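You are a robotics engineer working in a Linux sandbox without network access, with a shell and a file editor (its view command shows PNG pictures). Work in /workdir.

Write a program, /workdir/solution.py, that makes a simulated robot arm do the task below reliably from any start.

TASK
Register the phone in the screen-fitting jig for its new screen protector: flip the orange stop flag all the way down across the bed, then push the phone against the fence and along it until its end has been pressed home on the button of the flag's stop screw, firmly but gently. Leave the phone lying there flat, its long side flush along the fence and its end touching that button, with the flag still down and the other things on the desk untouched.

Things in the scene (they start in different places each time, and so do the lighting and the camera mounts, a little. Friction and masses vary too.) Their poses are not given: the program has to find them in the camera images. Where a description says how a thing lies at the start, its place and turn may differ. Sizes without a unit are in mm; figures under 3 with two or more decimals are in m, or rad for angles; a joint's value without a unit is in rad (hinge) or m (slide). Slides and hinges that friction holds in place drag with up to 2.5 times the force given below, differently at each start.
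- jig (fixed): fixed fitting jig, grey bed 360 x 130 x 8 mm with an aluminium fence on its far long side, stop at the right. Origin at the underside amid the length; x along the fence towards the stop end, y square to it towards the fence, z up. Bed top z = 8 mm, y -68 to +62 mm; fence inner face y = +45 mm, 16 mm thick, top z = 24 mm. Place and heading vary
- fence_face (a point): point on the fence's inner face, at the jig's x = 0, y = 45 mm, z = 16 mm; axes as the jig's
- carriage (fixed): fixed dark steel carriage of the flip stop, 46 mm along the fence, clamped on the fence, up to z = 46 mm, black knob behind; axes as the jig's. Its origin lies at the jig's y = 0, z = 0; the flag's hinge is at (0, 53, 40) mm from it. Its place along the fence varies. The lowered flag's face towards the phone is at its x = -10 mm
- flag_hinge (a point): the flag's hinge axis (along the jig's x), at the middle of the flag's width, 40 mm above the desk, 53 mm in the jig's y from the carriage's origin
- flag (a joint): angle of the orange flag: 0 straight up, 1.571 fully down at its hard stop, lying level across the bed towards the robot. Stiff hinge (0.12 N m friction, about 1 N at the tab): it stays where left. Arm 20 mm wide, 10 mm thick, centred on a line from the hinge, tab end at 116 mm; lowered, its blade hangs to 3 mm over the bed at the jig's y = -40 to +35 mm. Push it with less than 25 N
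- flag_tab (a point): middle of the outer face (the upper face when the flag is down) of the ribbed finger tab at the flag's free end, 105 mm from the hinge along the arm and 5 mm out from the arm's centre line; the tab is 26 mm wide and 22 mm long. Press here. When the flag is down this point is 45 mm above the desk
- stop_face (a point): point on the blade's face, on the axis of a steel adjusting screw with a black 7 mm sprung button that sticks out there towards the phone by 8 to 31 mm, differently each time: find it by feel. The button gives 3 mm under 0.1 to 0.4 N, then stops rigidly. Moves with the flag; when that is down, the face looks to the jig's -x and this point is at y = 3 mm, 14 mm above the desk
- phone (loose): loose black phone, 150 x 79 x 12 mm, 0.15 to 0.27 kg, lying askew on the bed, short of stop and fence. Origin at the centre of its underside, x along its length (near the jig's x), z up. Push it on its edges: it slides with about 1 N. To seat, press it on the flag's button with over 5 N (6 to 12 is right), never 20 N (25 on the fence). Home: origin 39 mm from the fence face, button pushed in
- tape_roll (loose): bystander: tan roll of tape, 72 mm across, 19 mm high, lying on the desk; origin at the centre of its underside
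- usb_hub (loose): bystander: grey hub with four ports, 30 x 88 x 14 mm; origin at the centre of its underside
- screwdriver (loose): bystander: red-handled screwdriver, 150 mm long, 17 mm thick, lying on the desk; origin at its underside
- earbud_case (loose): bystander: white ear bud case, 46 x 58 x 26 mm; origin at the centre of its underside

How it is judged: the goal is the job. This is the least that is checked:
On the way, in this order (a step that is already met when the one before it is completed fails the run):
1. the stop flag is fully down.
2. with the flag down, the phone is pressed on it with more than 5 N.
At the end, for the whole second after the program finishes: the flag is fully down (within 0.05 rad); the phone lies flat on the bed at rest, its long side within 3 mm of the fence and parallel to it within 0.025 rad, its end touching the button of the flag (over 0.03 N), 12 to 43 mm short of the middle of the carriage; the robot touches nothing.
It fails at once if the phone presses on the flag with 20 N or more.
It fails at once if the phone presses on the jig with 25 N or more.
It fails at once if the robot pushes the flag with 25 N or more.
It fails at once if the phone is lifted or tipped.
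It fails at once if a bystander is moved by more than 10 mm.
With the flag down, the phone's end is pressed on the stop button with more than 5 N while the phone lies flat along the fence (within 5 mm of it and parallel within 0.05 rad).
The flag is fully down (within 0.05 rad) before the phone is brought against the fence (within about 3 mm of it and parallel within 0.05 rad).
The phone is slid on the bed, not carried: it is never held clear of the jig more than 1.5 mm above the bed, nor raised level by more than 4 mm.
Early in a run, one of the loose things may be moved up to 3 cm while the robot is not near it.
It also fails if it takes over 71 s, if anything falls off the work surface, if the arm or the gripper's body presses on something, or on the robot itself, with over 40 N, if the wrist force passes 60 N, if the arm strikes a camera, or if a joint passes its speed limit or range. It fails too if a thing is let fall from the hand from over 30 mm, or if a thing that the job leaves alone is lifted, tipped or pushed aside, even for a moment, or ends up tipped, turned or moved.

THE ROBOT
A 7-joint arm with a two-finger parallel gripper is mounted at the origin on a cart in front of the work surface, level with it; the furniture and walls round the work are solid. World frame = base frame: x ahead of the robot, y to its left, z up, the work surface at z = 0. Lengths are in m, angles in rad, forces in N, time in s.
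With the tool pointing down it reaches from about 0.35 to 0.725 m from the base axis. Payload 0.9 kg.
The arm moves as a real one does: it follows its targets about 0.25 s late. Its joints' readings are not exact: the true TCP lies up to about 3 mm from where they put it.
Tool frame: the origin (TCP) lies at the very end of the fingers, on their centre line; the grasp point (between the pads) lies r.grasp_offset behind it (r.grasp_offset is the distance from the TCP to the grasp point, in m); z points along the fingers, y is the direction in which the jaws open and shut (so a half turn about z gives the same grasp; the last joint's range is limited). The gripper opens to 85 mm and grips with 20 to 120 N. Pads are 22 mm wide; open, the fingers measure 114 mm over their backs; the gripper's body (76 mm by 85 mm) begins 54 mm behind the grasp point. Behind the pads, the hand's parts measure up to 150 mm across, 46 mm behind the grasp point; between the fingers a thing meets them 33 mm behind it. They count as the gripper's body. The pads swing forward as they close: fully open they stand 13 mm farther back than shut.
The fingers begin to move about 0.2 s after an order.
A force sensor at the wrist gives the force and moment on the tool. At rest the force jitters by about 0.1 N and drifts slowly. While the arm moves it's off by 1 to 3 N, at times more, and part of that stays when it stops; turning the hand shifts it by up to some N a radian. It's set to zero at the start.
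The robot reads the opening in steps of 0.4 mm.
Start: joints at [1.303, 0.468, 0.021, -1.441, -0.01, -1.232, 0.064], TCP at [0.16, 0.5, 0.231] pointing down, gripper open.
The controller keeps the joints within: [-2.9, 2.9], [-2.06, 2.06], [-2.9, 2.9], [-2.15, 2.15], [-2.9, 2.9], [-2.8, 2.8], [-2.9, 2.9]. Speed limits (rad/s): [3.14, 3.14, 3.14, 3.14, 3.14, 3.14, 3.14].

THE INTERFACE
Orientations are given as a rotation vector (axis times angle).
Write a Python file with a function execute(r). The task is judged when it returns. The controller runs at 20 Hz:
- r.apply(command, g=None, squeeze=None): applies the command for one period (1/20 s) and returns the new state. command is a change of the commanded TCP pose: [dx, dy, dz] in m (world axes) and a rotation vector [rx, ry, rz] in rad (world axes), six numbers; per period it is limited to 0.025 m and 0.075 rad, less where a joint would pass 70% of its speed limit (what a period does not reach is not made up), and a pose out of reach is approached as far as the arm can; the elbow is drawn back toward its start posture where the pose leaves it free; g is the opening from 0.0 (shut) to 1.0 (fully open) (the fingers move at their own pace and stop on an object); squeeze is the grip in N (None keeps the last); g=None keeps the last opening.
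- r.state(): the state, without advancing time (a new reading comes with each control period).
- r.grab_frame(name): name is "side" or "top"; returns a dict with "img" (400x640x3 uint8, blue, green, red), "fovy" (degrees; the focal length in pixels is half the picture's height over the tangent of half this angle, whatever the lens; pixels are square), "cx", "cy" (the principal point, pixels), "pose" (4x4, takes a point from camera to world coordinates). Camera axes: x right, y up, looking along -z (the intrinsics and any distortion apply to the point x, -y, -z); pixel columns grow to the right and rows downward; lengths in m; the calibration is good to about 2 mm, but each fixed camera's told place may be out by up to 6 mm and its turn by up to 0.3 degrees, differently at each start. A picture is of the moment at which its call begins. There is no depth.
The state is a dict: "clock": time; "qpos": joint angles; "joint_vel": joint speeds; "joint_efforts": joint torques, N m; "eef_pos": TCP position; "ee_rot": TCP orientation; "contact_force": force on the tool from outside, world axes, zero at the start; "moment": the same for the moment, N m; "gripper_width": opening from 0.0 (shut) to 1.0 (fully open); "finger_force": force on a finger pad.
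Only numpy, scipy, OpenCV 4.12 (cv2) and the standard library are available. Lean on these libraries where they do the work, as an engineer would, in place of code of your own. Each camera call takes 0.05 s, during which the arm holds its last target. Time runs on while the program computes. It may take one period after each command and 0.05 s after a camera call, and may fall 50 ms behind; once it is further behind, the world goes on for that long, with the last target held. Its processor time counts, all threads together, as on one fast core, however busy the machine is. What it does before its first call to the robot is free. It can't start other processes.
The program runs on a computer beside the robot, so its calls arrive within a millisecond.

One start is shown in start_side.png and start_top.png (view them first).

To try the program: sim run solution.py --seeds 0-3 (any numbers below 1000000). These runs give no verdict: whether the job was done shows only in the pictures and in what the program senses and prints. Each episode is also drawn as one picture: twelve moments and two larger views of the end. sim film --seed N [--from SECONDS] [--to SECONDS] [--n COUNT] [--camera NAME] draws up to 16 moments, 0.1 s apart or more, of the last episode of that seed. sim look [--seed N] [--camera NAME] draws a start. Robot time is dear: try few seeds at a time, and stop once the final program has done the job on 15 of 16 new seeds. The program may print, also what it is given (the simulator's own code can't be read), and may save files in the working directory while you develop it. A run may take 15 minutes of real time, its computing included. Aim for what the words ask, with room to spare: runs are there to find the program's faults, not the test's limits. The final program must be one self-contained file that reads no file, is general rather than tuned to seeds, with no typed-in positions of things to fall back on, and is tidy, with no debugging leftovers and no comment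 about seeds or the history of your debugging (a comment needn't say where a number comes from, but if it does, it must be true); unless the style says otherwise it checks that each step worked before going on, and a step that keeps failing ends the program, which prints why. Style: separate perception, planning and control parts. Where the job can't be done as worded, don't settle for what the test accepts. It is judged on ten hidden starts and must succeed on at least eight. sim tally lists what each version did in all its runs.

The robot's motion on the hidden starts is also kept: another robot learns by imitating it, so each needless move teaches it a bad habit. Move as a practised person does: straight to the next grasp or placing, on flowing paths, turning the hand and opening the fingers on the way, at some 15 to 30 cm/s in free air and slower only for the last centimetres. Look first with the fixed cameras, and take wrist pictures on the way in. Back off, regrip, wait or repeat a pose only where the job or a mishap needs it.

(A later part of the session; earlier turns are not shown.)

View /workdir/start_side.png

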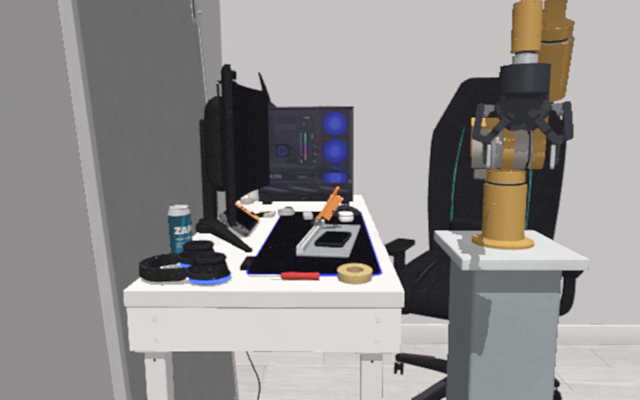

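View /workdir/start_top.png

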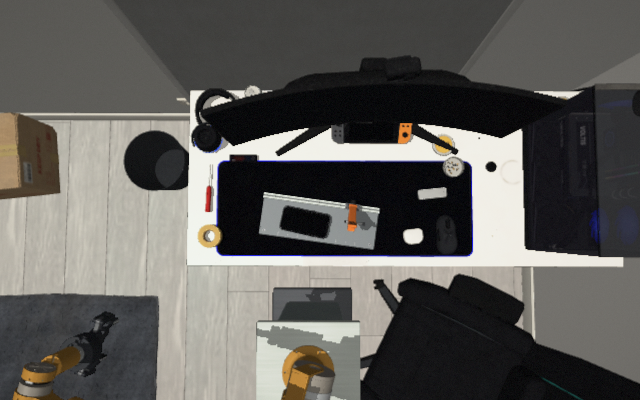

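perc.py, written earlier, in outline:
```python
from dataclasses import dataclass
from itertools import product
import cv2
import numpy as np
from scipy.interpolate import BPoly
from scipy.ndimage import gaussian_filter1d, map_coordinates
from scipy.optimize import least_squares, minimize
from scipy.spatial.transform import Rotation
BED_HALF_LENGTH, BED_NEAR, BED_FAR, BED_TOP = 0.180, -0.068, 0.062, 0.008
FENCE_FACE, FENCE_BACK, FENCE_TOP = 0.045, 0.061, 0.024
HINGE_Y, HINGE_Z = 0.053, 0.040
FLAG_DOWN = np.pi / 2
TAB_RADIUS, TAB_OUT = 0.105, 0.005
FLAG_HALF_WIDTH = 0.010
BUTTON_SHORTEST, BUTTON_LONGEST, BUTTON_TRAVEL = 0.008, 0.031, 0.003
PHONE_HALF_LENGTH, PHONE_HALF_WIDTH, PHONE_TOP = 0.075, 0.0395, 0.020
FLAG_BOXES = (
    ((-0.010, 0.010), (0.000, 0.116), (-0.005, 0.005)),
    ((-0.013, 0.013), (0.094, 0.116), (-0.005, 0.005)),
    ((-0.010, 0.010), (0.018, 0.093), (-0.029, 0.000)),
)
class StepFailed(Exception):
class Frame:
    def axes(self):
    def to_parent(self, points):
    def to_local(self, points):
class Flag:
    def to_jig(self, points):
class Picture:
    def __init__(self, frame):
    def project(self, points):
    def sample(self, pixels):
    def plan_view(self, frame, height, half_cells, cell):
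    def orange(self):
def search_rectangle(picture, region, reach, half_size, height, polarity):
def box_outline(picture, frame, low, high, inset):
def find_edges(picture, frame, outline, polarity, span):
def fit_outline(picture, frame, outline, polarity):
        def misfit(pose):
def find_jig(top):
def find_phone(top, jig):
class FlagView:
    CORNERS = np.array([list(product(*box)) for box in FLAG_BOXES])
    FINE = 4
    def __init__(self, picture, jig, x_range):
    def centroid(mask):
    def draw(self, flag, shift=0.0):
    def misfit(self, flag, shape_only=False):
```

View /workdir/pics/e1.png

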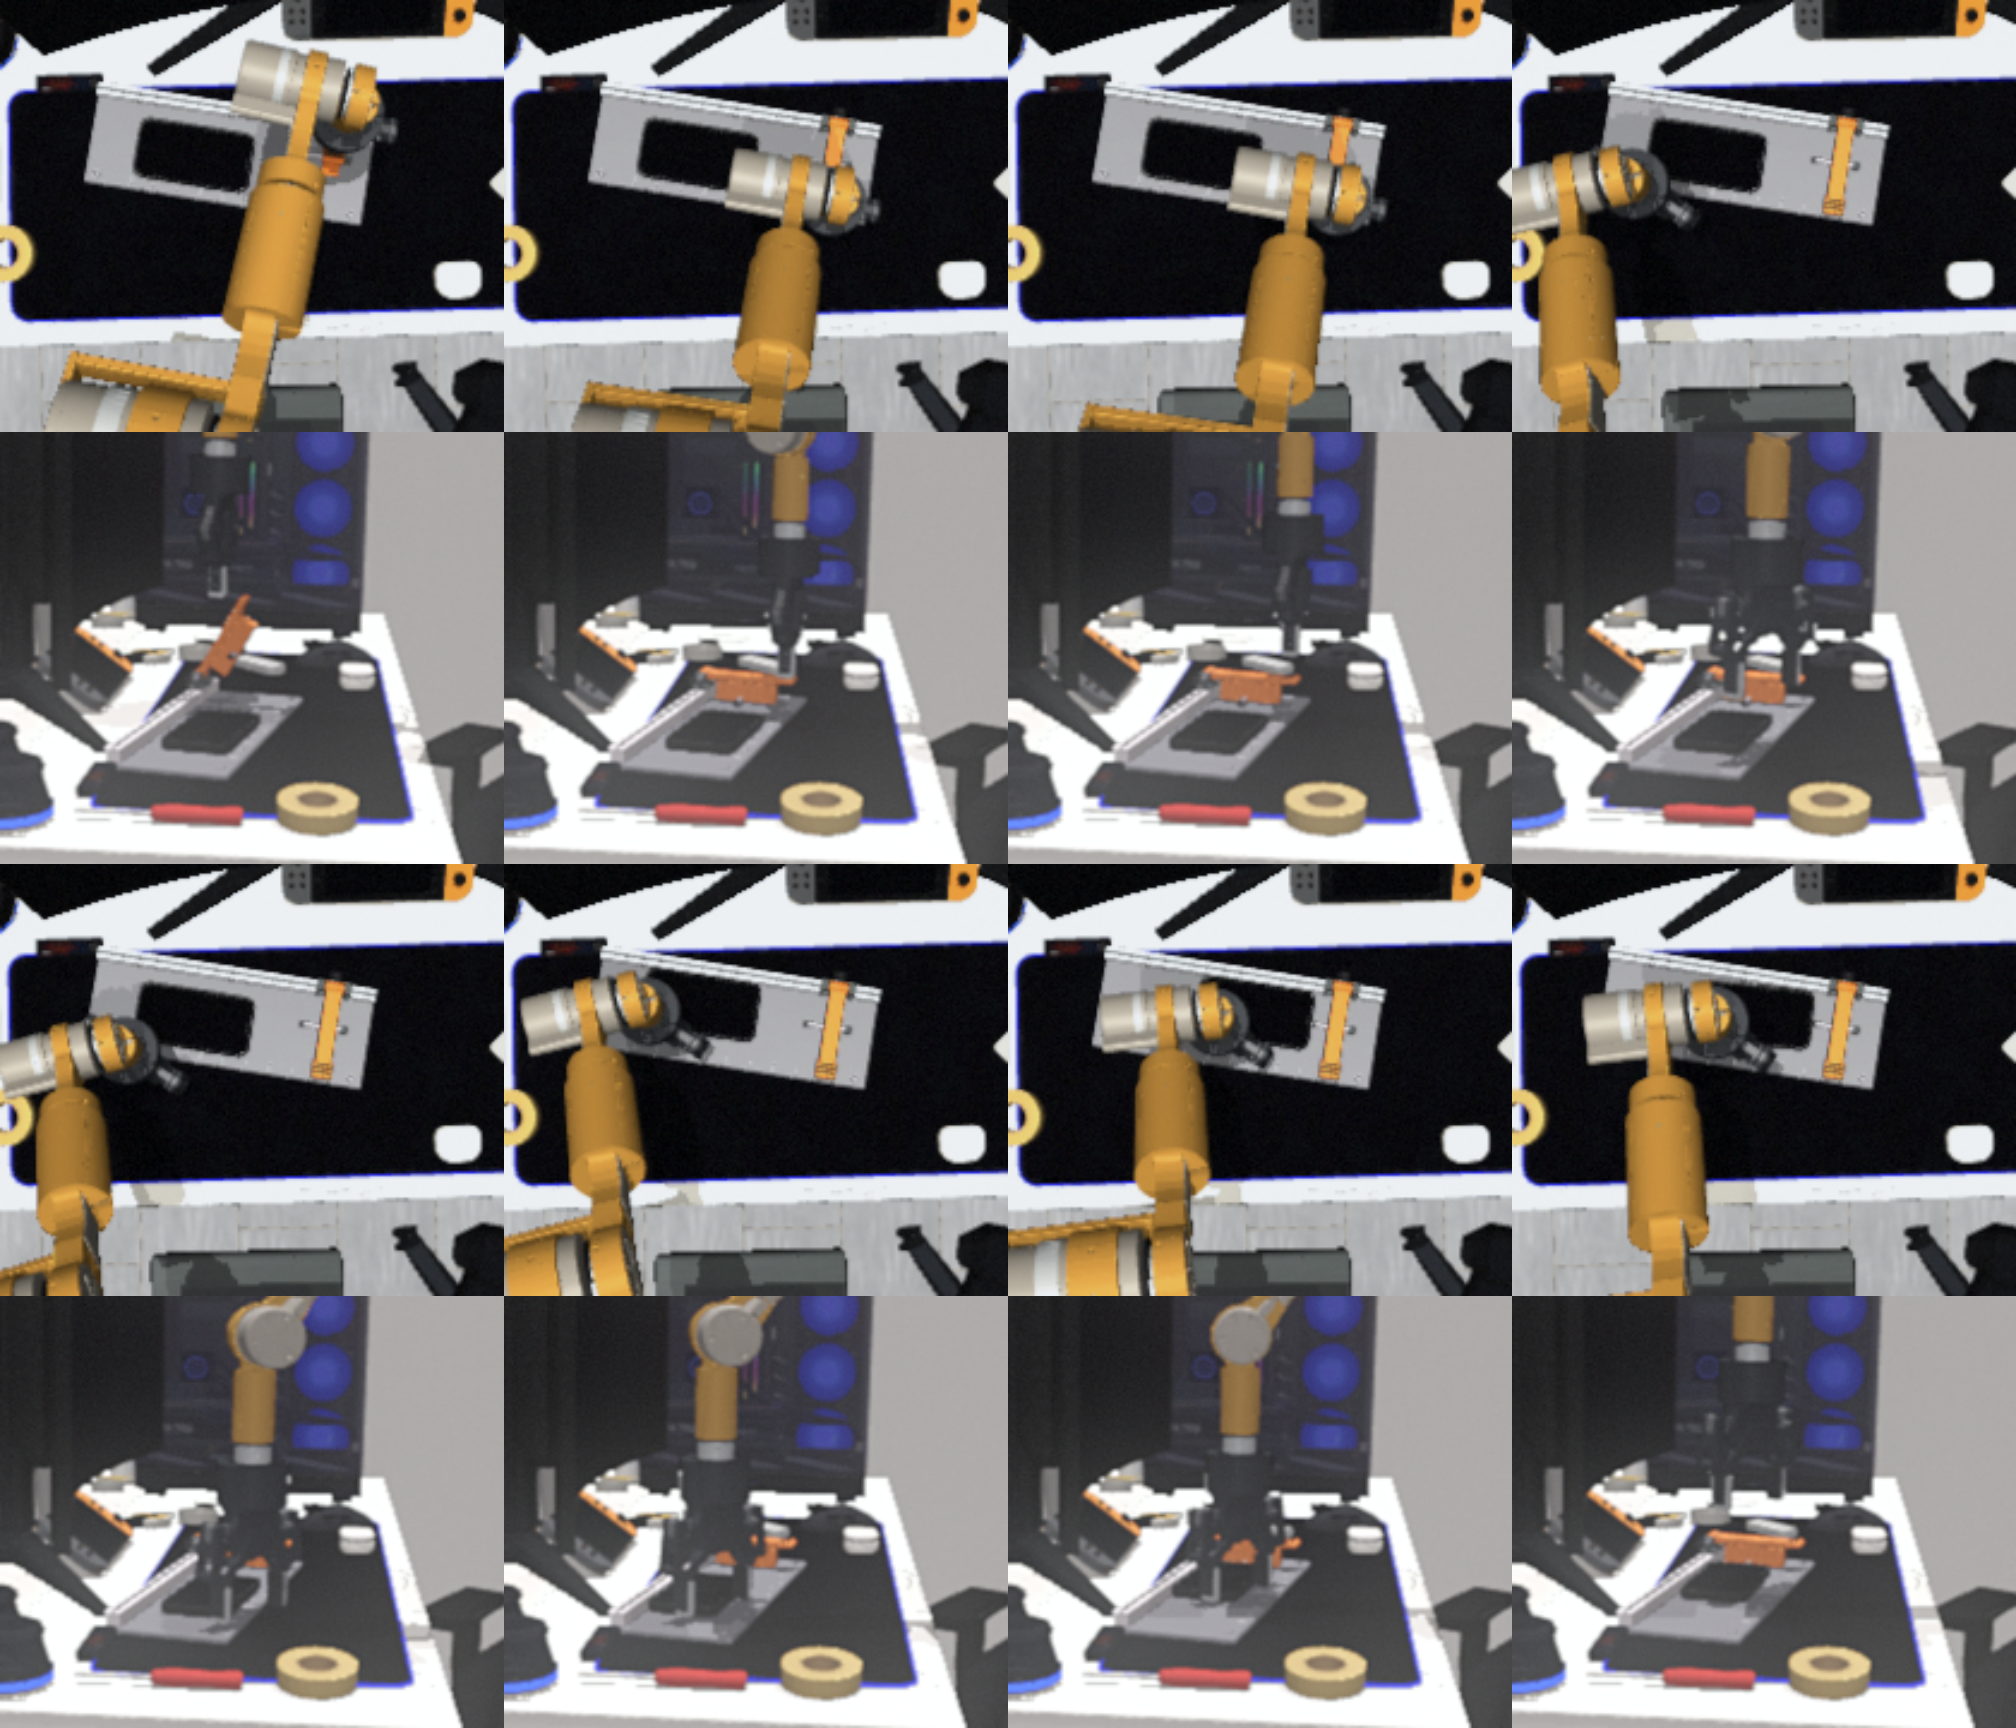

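```bash
cd /workdir; cat > v2.py <<'E'
import pickle,numpy as np,cv2
from perc import *
np.set_printoptions(precision=2,suppress=True,linewidth=220)
log,pics,j,*r=pickle.load(open('data/e1.pkl','rb'));jig=Frame(**j)
for i,(t,c,p,f,s) in enumerate(log):
    T=s['clock']
    if (T>22.5 and i%12==0) or 37.5<T<38.9 or 25.8<T<26.3 or 10.5<T<10.9:
        R=jig.axes.T@Rotation.from_rotvec(s['ee_rot']).as_matrix()
        print('%.2f'%T,t,p*1000,(p-c[:3])*1000,f,'tilt',R[:2,2]*1000,'yaw %.1f'%(1000*(np.arctan2(R[1,1],R[0,1])-c[3])),'M',s['moment']@jig.axes,'q',np.round(s['qpos']*1000,1))
im=[cv2.resize(pics[k][0]['img'][150:235,240:380],None,fx=7,fy=7,interpolation=cv2.INTER_CUBIC) for k in(3,5,6,7)]
cv2.imwrite('pics/e1.png',np.vstack([np.hstack(im[:2]),np.hstack(im[2:])]))
for a,b in pics: print(find_phone(Picture(a),jig))
print(cv2.cvtColor(pics[4][0]['img'],cv2.COLOR_BGR2HSV)[195,340:355], pics[4][0]['img'][195,347])
E
python3 v2.py
```

View /workdir/pics/e1.png

```text
10.55 up [124.61 -46.65  44.02] [-0.28 -0.42  1.23] [-4.05 -7.04 17.42] tilt [ 0.21 -1.82] yaw -0.1 M [-1.33  0.36 -0.02] q [ -133.2   672.6   -45.9 -1736.6    42.4  -735.2   -12.9]
10.60 up [124.61 -46.65  44.01] [-0.28 -0.42  0.31] [-4.02 -7.01 17.43] tilt [ 0.22 -1.84] yaw -0.1 M [-1.36  0.36 -0.02] q [ -133.3   672.6   -45.7 -1736.6    42.2  -735.2   -12.8]
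10.65 up [124.61 -46.64  44.01] [-0.28 -0.42 -1.73] [-4.05 -7.53 17.58] tilt [ 0.23 -1.86] yaw -0.1 M [-1.39  0.37 -0.02] q [ -133.4   672.6   -45.6 -1736.6    42.1  -735.2   -12.6]
10.70 up [124.62 -46.65  44.  ] [-0.27 -0.42 -4.93] [-4.28 -7.59 17.94] tilt [ 0.26 -1.9 ] yaw -0.1 M [-1.43  0.38 -0.02] q [ -133.5   672.6   -45.5 -1736.6    41.9  -735.2   -12.4]
10.75 up [124.61 -46.64  43.99] [-0.27 -0.42 -9.03] [-4.39 -7.64 17.67] tilt [ 0.31 -1.95] yaw -0.1 M [-1.44  0.4  -0.02] q [ -133.5   672.6   -45.3 -1736.6    41.7  -735.2   -12.2]
10.80 up [124.59 -46.68  44.21] [ -0.3   -0.45 -13.42] [-3.12 -3.45  8.35] tilt [ 0.34 -2.02] yaw -0.1 M [-0.7   0.23 -0.03] q [ -133.6   672.1   -45.1 -1736.6    41.4  -735.7   -12. ]
10.85 up [124.54 -46.69  44.9 ] [ -0.35  -0.46 -17.34] [-3.01  0.3  -0.22] tilt [ 0.34 -1.79] yaw 0.1 M [ 0.03  0.08 -0.03] q [ -133.8   670.8   -44.7 -1736.6    40.9  -736.9   -11.6]
22.85 fy [-90.73 -21.4    0.12] [-0.35 -0.88  0.62] [-3.37 -0.37 -0.14] tilt [-0.02 -0.01] yaw -0.0 M [-0.08  0.11 -0.06] q [  222.2   829.1     4.3 -1558.     -4.6  -754.5   836.2]
23.45 fy [-90.61 -19.05   0.09] [-0.23 -0.93  0.59] [-2.71 -0.36  0.28] tilt [ 0.14 -0.16] yaw -0.2 M [-0.14  0.03 -0.07] q [  219.    832.2     6.6 -1550.4    -7.2  -759.2   836.5]
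24.05 h [-90.6  -17.91  -0.2 ] [-0.22 -1.79  0.3 ] [-3.08 -5.2   2.24] tilt [ 0.58 -3.05] yaw -0.9 M [-1.01 -0.06 -0.27] q [  216.3   835.2     9.1 -1543.9    -8.7  -765.6   837.2]
24.65 h [-90.58 -17.84  -0.29] [-0.21 -1.72  0.21] [-2.99 -6.18  3.07] tilt [ 0.81 -4.21] yaw -1.1 M [-1.17 -0.09 -0.32] q [  215.3   835.7    10.3 -1542.7    -9.7  -767.4   838. ]
25.35 h [-90.59 -17.83  -0.3 ] [-0.21 -0.21  0.2 ] [-2.97 -6.11  3.01] tilt [ 0.84 -4.25] yaw -1.8 M [-1.15 -0.11 -0.31] q [  215.1   835.7    10.6 -1542.7   -10.   -767.4   838.9]
25.85 sl [-90.59 -17.81  -0.3 ] [-0.96 -0.2   0.2 ] [-2.82 -5.92  3.11] tilt [ 0.84 -4.22] yaw -2.1 M [-1.13 -0.11 -0.3 ] q [  215.1   835.7    10.6 -1542.7   -10.   -767.4   839.2]
25.90 sl [-90.58 -17.82  -0.29] [-1.44 -0.2   0.21] [-2.63 -5.88  2.93] tilt [ 0.85 -4.23] yaw -2.1 M [-1.12 -0.11 -0.3 ] q [  215.1   835.7    10.6 -1542.7   -10.   -767.4   839.3]
25.95 sl [-90.58 -17.82  -0.3 ] [-2.09 -0.21  0.2 ] [-2.66 -5.78  3.31] tilt [ 0.85 -4.23] yaw -2.1 M [-1.1  -0.11 -0.3 ] q [  215.1   835.7    10.6 -1542.7   -10.   -767.4   839.2]
26.00 sl [-90.51 -17.87  -0.34] [-2.83 -0.26  0.16] [-3.37 -5.84  3.53] tilt [ 1.   -4.31] yaw -1.9 M [-1.05  0.01 -0.3 ] q [  215.1   835.7    10.7 -1542.9   -10.2  -767.3   839.2]
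26.05 sl [-90.46 -17.86  -0.4 ] [-3.76 -0.24  0.1 ] [-4.01 -5.83  4.12] tilt [ 0.76 -4.26] yaw -2.2 M [-1.1   0.06 -0.3 ] q [  214.7   835.7    10.9 -1543.1   -10.2  -767.    839.3]
26.10 sl [-90.36 -17.84  -0.49] [-4.8  -0.23  0.01] [-4.94 -6.02  5.1 ] tilt [ 0.45 -4.23] yaw -2.5 M [-1.14  0.19 -0.34] q [  214.2   835.7    11.2 -1543.4   -10.2  -766.6   839.3]
26.15 sl [-90.24 -17.84  -0.59] [-5.99 -0.23 -0.09] [-6.58 -6.07  6.79] tilt [ 0.08 -4.25] yaw -2.1 M [-1.23  0.36 -0.36] q [  213.6   835.7    11.7 -1543.8   -10.1  -766.1   838.5]
26.20 sl [-89.97 -17.89  -0.77] [-7.19 -0.28 -0.27] [-6.89 -6.42  6.05] tilt [-0.23 -4.39] yaw -1.5 M [-1.21  0.48 -0.36] q [  212.7   835.7    12.1 -1544.5   -10.1  -765.5   837.3]
26.25 sl [-89.39 -17.95  -1.01] [-8.22 -0.34 -0.51] [-6.72 -6.    5.33] tilt [-0.35 -4.54] yaw -0.9 M [-1.19  0.4  -0.35] q [  211.6   835.6    12.3 -1545.4   -10.2  -764.6   835.8]
26.55 sl [-81.22 -18.09  -1.51] [-11.96  -0.48  -1.01] [-6.52 -6.01  5.97] tilt [-0.16 -5.26] yaw -0.2 M [-1.17  0.43 -0.35] q [  198.2   832.3    12.4 -1555.6   -10.1  -758.6   821.8]
27.15 sl [-57.9  -18.17  -1.53] [-10.43  -0.56  -1.03] [-7.67 -6.79  6.6 ] tilt [-0.18 -5.73] yaw 1.3 M [-1.22  0.43 -0.36] q [  159.1   821.     12.3 -1582.6   -10.2  -743.3   781.5]
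27.75 h [-47.66 -18.29  -1.68] [-3.87 -0.68 -1.18] [-6.65 -6.13  6.39] tilt [-0.18 -6.06] yaw 3.1 M [-1.21  0.43 -0.36] q [  141.7   816.8    12.3 -1593.5   -10.1  -737.1   762.3]
28.35 fx [-47.   -18.34  -1.68] [-5.01 -0.73 -1.18] [-6.5  -6.1   6.63] tilt [-0.9 -6.1] yaw 4.3 M [-1.21  0.43 -0.36] q [  140.2   816.3    12.3 -1594.4    -9.1  -736.4   758.9]
28.95 fx [-45.03 -18.43  -1.89] [-5.44 -0.81 -1.39] [-6.38 -5.96  5.63] tilt [-1.46 -6.33] yaw 4.9 M [-1.14  0.42 -0.34] q [  136.6   815.8    12.2 -1596.5    -8.1  -734.8   753.8]
29.55 fx [-42.4  -18.42  -1.91] [-5.2  -0.81 -1.41] [-6.31 -5.7   5.13] tilt [-1.18 -6.39] yaw 4.7 M [-1.14  0.42 -0.34] q [  133.    815.     11.  -1598.7    -7.2  -733.6   748.9]
30.15 fx [-40.   -18.43  -1.91] [-5.21 -0.81 -1.41] [-6.56 -6.08  5.2 ] tilt [-1.2  -6.45] yaw 4.7 M [-1.14  0.42 -0.34] q [  129.3   814.2    10.2 -1600.8    -6.3  -732.4   744. ]
30.75 fx [-37.59 -18.43  -1.91] [-5.19 -0.81 -1.41] [-6.8  -5.8   5.41] tilt [-1.2  -6.48] yaw 4.7 M [-1.14  0.44 -0.35] q [  125.6   813.4     9.4 -1602.8    -5.5  -731.2   739.2]
31.35 fx [-35.18 -18.43  -1.91] [-5.19 -0.82 -1.41] [-6.52 -5.73  5.1 ] tilt [-1.2  -6.54] yaw 4.7 M [-1.15  0.44 -0.34] q [  121.9   812.7     8.7 -1604.8    -4.8  -730.    734.4]
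31.95 fx [-32.77 -18.44  -1.91] [-5.18 -0.82 -1.41] [-6.29 -5.74  5.34] tilt [-1.21 -6.59] yaw 4.7 M [-1.16  0.41 -0.34] q [  118.1   811.9     8.1 -1606.9    -4.1  -728.8   729.7]
32.55 fx [-30.37 -18.43  -1.91] [-5.18 -0.82 -1.41] [-6.35 -6.43  5.16] tilt [-1.23 -6.62] yaw 4.7 M [-1.16  0.42 -0.35] q [  114.2   811.1     7.5 -1608.8    -3.4  -727.6   725. ]
33.15 fx [-28.09 -18.43  -1.91] [-5.3  -0.82 -1.41] [-6.76 -6.21  5.53] tilt [-1.41 -6.62] yaw 4.7 M [-1.17  0.46 -0.36] q [  110.4   810.3     7.1 -1610.7    -2.7  -726.5   720.3]
33.75 fx [-26.08 -18.42  -1.89] [-5.68 -0.81 -1.39] [-7.87 -6.25  5.72] tilt [-1.97 -6.55] yaw 4.7 M [-1.2   0.65 -0.36] q [  106.8   809.5     6.7 -1612.5    -1.6  -725.2   715.7]
34.35 fx [-24.25 -18.54  -2.31] [-6.25 -0.92 -1.81] [-7.53 -5.4   2.48] tilt [-2.7  -6.74] yaw 5.2 M [-1.04  0.79 -0.34] q [  103.2   809.4     6.8 -1614.5    -0.5  -723.4   710.8]
34.95 fx [-22.21 -18.61  -2.61] [-6.62 -0.99 -2.11] [-8.47 -4.69  0.83] tilt [-3.27 -6.83] yaw 5.4 M [-0.93  0.97 -0.32] q [   99.4   809.1     6.7 -1616.5     0.3  -721.6   706. ]
35.55 fx [-19.73 -18.68  -2.8 ] [-6.54 -1.06 -2.3 ] [-7.85 -4.51 -0.55] tilt [-3.21 -7.04] yaw 5.6 M [-0.84  0.9  -0.29] q [   95.3   808.6     6.4 -1618.6     0.7  -720.3   701.2]
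36.15 fx [-17.71 -18.67  -2.84] [-6.92 -1.05 -2.34] [-10.19  -4.72  -0.88] tilt [-3.75 -6.93] yaw 5.7 M [-0.88  1.27 -0.28] q [   91.6   808.      6.1 -1620.3     1.7  -718.9   696.5]
36.75 h [-16.64 -18.66  -2.84] [-7.45 -1.05 -2.34] [-12.88  -4.97  -1.07] tilt [-5.14 -6.61] yaw 6.3 M [-0.95  1.73 -0.27] q [   89.    807.3     6.2 -1621.6     3.5  -717.6   692. ]
37.45 off [-16.64 -18.67  -2.83] [-7.43 -1.04 -2.33] [-12.79  -4.74  -0.98] tilt [-5.47 -6.58] yaw 6.7 M [-0.93  1.69 -0.29] q [   88.8   807.2     6.2 -1621.7     4.   -717.5   691. ]
37.55 off [-16.64 -18.67  -2.83] [-7.06 -0.67 -2.33] [-12.6   -4.6   -1.07] tilt [-5.48 -6.58] yaw 6.7 M [-0.94  1.68 -0.28] q [   88.8   807.2     6.2 -1621.7     4.   -717.5   691. ]
37.60 off [-16.65 -18.68  -2.83] [-6.63 -0.23 -2.33] [-12.72  -4.85  -1.2 ] tilt [-5.5  -6.59] yaw 6.7 M [-0.93  1.67 -0.28] q [   88.8   807.2     6.2 -1621.7     4.   -717.5   691. ]
37.65 off [-16.65 -18.68  -2.84] [-6.02  0.38 -2.34] [-12.49  -4.38  -0.56] tilt [-5.53 -6.54] yaw 6.7 M [-0.91  1.65 -0.28] q [   88.8   807.2     6.2 -1621.7     4.   -717.4   691. ]
37.70 off [-16.64 -18.69  -2.85] [-5.25  1.13 -2.35] [-12.68  -4.22  -0.89] tilt [-5.61 -6.23] yaw 6.7 M [-0.85  1.64 -0.27] q [   88.8   807.1     6.2 -1622.1     4.   -716.8   691. ]
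37.75 off [-16.56 -18.7   -2.8 ] [-4.29  1.99 -2.3 ] [-11.64  -3.18  -1.11] tilt [-5.65 -5.75] yaw 6.7 M [-0.73  1.53 -0.23] q [   88.7   806.8     6.1 -1622.7     4.   -716.1   691. ]
37.80 off [-16.49 -18.71  -2.73] [-3.3   2.91 -2.23] [-12.53  -3.33  -1.16] tilt [-5.74 -5.06] yaw 6.6 M [-0.67  1.66 -0.21] q [   88.8   806.3     5.9 -1623.5     4.   -715.    691. ]
37.85 off [-16.49 -18.75  -2.64] [-2.37  3.79 -2.14] [-11.65  -2.33  -1.2 ] tilt [-5.99 -4.28] yaw 6.3 M [-0.53  1.57 -0.17] q [   88.9   805.8     5.8 -1624.5     4.2  -713.8   691.1]
37.90 off [-16.53 -18.86  -2.51] [-1.54  4.55 -2.01] [-10.62  -1.95  -2.  ] tilt [-5.78 -3.3 ] yaw 5.9 M [-0.39  1.43 -0.11] q [   89.7   805.1     5.2 -1625.7     4.2  -712.4   691.8]
37.95 off [-16.67 -19.05  -2.36] [-0.92  5.12 -1.86] [-10.1   -0.75  -1.67] tilt [-5.4  -2.27] yaw 5.8 M [-0.23  1.31 -0.02] q [   90.9   804.4     4.3 -1627.1     4.1  -710.8   692.6]
38.00 off [-16.96 -19.32  -2.2 ] [-0.59  5.47 -1.7 ] [-9.01 -0.06 -1.78] tilt [-4.97 -1.25] yaw 6.0 M [-0.09  1.11  0.06] q [   92.5   803.6     3.5 -1628.6     4.1  -709.3   693.5]
38.05 off [-17.24 -19.66  -2.01] [-0.43  5.57 -1.51] [-8.18  0.72 -1.14] tilt [-4.49 -0.4 ] yaw 5.9 M [-0.02  0.9   0.09] q [   94.1   802.7     2.5 -1630.1     4.   -707.9   694.6]
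38.10 off [-17.48 -20.15  -1.87] [-0.41  5.33 -1.37] [-7.28  0.83 -0.58] tilt [-3.92  0.01] yaw 5.5 M [-0.    0.79  0.08] q [   95.8   801.9     1.6 -1631.8     4.   -706.9   696. ]
38.15 off [-17.5  -20.92  -1.72] [-0.32  4.68 -1.22] [-7.44  0.39 -0.9 ] tilt [-3.    0.11] yaw 5.0 M [-0.01  0.81  0.07] q [   97.5   800.8     0.4 -1634.      4.   -705.8   697.4]
38.20 off [-17.44 -21.93  -1.49] [-0.25  3.69 -0.99] [-7.46  0.65 -0.98] tilt [-2.22 -0.09] yaw 3.9 M [-0.01  0.81  0.09] q [   99.3   799.5    -1.2 -1636.8     4.7  -704.8   698.6]
38.25 up [-17.43 -22.87  -1.18] [-0.24  2.74 -0.79] [-7.44  0.55 -0.9 ] tilt [-1.65 -0.29] yaw 2.9 M [-0.02  0.81  0.09] q [  101.1   798.     -2.7 -1639.3     5.6  -704.2   699.6]
38.30 up [-17.44 -23.58  -0.85] [-0.24  2.03 -1.21] [-6.97  0.38 -0.91] tilt [-1.15 -0.28] yaw 2.3 M [-0.02  0.79  0.08] q [  102.5   796.7    -4.  -1641.2     6.2  -703.6   700.4]
38.35 up [-17.47 -24.1   -0.52] [-0.27  1.51 -2.68] [-7.32  0.93 -1.24] tilt [-0.78 -0.22] yaw 1.8 M [-0.03  0.76  0.08] q [  103.6   795.6    -4.9 -1642.7     6.6  -703.3   701. ]
38.40 up [-17.49 -24.44  -0.1 ] [-0.3   1.18 -5.39] [-7.16  0.48 -1.28] tilt [-0.56 -0.02] yaw 1.4 M [-0.03  0.74  0.07] q [  104.4   794.5    -5.6 -1643.7     7.   -703.3   701.4]
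38.45 up [-17.55 -24.47   0.61] [-0.35  1.14 -9.24] [-7.03  0.41 -0.95] tilt [-0.59  0.88] yaw 1.1 M [-0.03  0.71  0.07] q [  105.1   792.9    -6.2 -1644.3     7.3  -703.3   701.8]
38.50 up [-17.63 -24.21   1.89] [ -0.43   1.41 -13.92] [-7.42  0.28 -1.27] tilt [-0.83  2.44] yaw 0.8 M [-0.    0.67  0.07] q [  105.5   790.5    -6.7 -1644.5     7.5  -704.    702. ]
38.55 up [-17.48 -24.69   3.89] [ -0.29   0.92 -19.13] [-7.61  0.39 -1.3 ] tilt [-0.43  1.55] yaw 0.6 M [-0.01  0.7   0.07] q [  105.8   786.8    -7.1 -1644.5     7.7  -708.6   702.1]
38.60 up [-17.32 -25.54   6.75] [ -0.13   0.07 -24.5 ] [-7.14  0.96 -1.72] tilt [ 0.06 -0.25] yaw 0.4 M [-0.02  0.69  0.07] q [  106.1   781.5    -7.3 -1644.5     7.9  -715.8   702.3]
38.65 up [-17.07 -26.52  10.55] [  0.12  -0.91 -29.63] [-5.58  0.41 -2.48] tilt [ 0.64 -2.12] yaw 0.3 M [-0.02  0.68  0.06] q [  106.4   774.4    -7.6 -1644.6     8.   -724.9   702.4]
38.70 up [-16.75 -27.44  15.43] [  0.44  -1.82 -34.07] [-5.49 -0.46 -2.12] tilt [ 1.29 -3.99] yaw 0.0 M [-0.06  0.59  0.05] q [  106.5   765.6    -7.9 -1643.9     7.9  -736.3   702.6]
38.75 up [-16.52 -27.53  21.62] [  0.68  -1.91 -37.19] [-5.65 -0.94 -2.25] tilt [ 1.61 -4.36] yaw -0.5 M [-0.03  0.38  0.01] q [  106.6   755.3    -8.3 -1641.1     7.9  -749.9   702.9]
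38.80 up [-16.25 -27.06  28.9 ] [  0.94  -1.45 -38.86] [-2.55 -0.67 -1.14] tilt [ 1.79 -3.6 ] yaw -1.5 M [ 0.02  0.11 -0.03] q [  106.5   743.6    -9.  -1636.9     7.8  -765.1   703.3]
38.85 up [-16.07 -26.52  36.84] [  1.12  -0.91 -39.15] [-1.85 -0.5  -0.16] tilt [ 1.77 -2.5 ] yaw -2.2 M [ 0.02  0.09 -0.04] q [  106.5   731.     -9.7 -1632.      7.8  -781.5   703.6]
39.25 h [-16.36 -25.48  90.54] [ 0.84  0.13 -8.96] [-4.1  -0.04 -0.25] tilt [0.52 0.86] yaw -3.4 M [ 0.02  0.1  -0.03] q [  106.5   649.5   -10.  -1592.5     6.8  -898.9   705.4]
Frame(x=np.float64(-0.04368597476856819), y=np.float64(-0.013945197192800386), heading=np.float64(-0.0052629166151332285))
Frame(x=np.float64(-0.04287452962765684), y=np.float64(-0.014219099605078143), heading=np.float64(-0.013605132272299647))
Frame(x=np.float64(-0.042828016807723725), y=np.float64(-0.014153520485313782), heading=np.float64(-0.014158824422384697))
Frame(x=np.float64(-0.044045347241884455), y=np.float64(-0.014321470199193794), heading=np.float64(0.005954299897354964))
Frame(x=np.float64(-0.04406930799736798), y=np.float64(-0.014255846320430478), heading=np.float64(0.0014234568159894323))
Frame(x=np.float64(-0.045167306751033726), y=np.float64(0.004546285757791434), heading=np.float64(0.01254051062264594))
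Frame(x=np.float64(0.018821540273175348), y=np.float64(0.004386681515856294), heading=np.float64(0.006045895041447924))
Frame(x=np.float64(0.014708696897911322), y=np.float64(0.001285425954939702), heading=np.float64(0.07142386836497616))
[[120   4 179]
 [113   6 178]
 [120   4 177]
 [  9  32 111]
 [ 18 164 219]
 [ 19 162 234]
 [ 19 163 234]
 [ 19 163 234]
 [ 19 166 233]
 [ 20 163 234]
 [ 16 153 170]
 [  0   9 164]
 [113   6 178]
 [114   7 179]
 [114   7 178]] [ 84 180 234]
```

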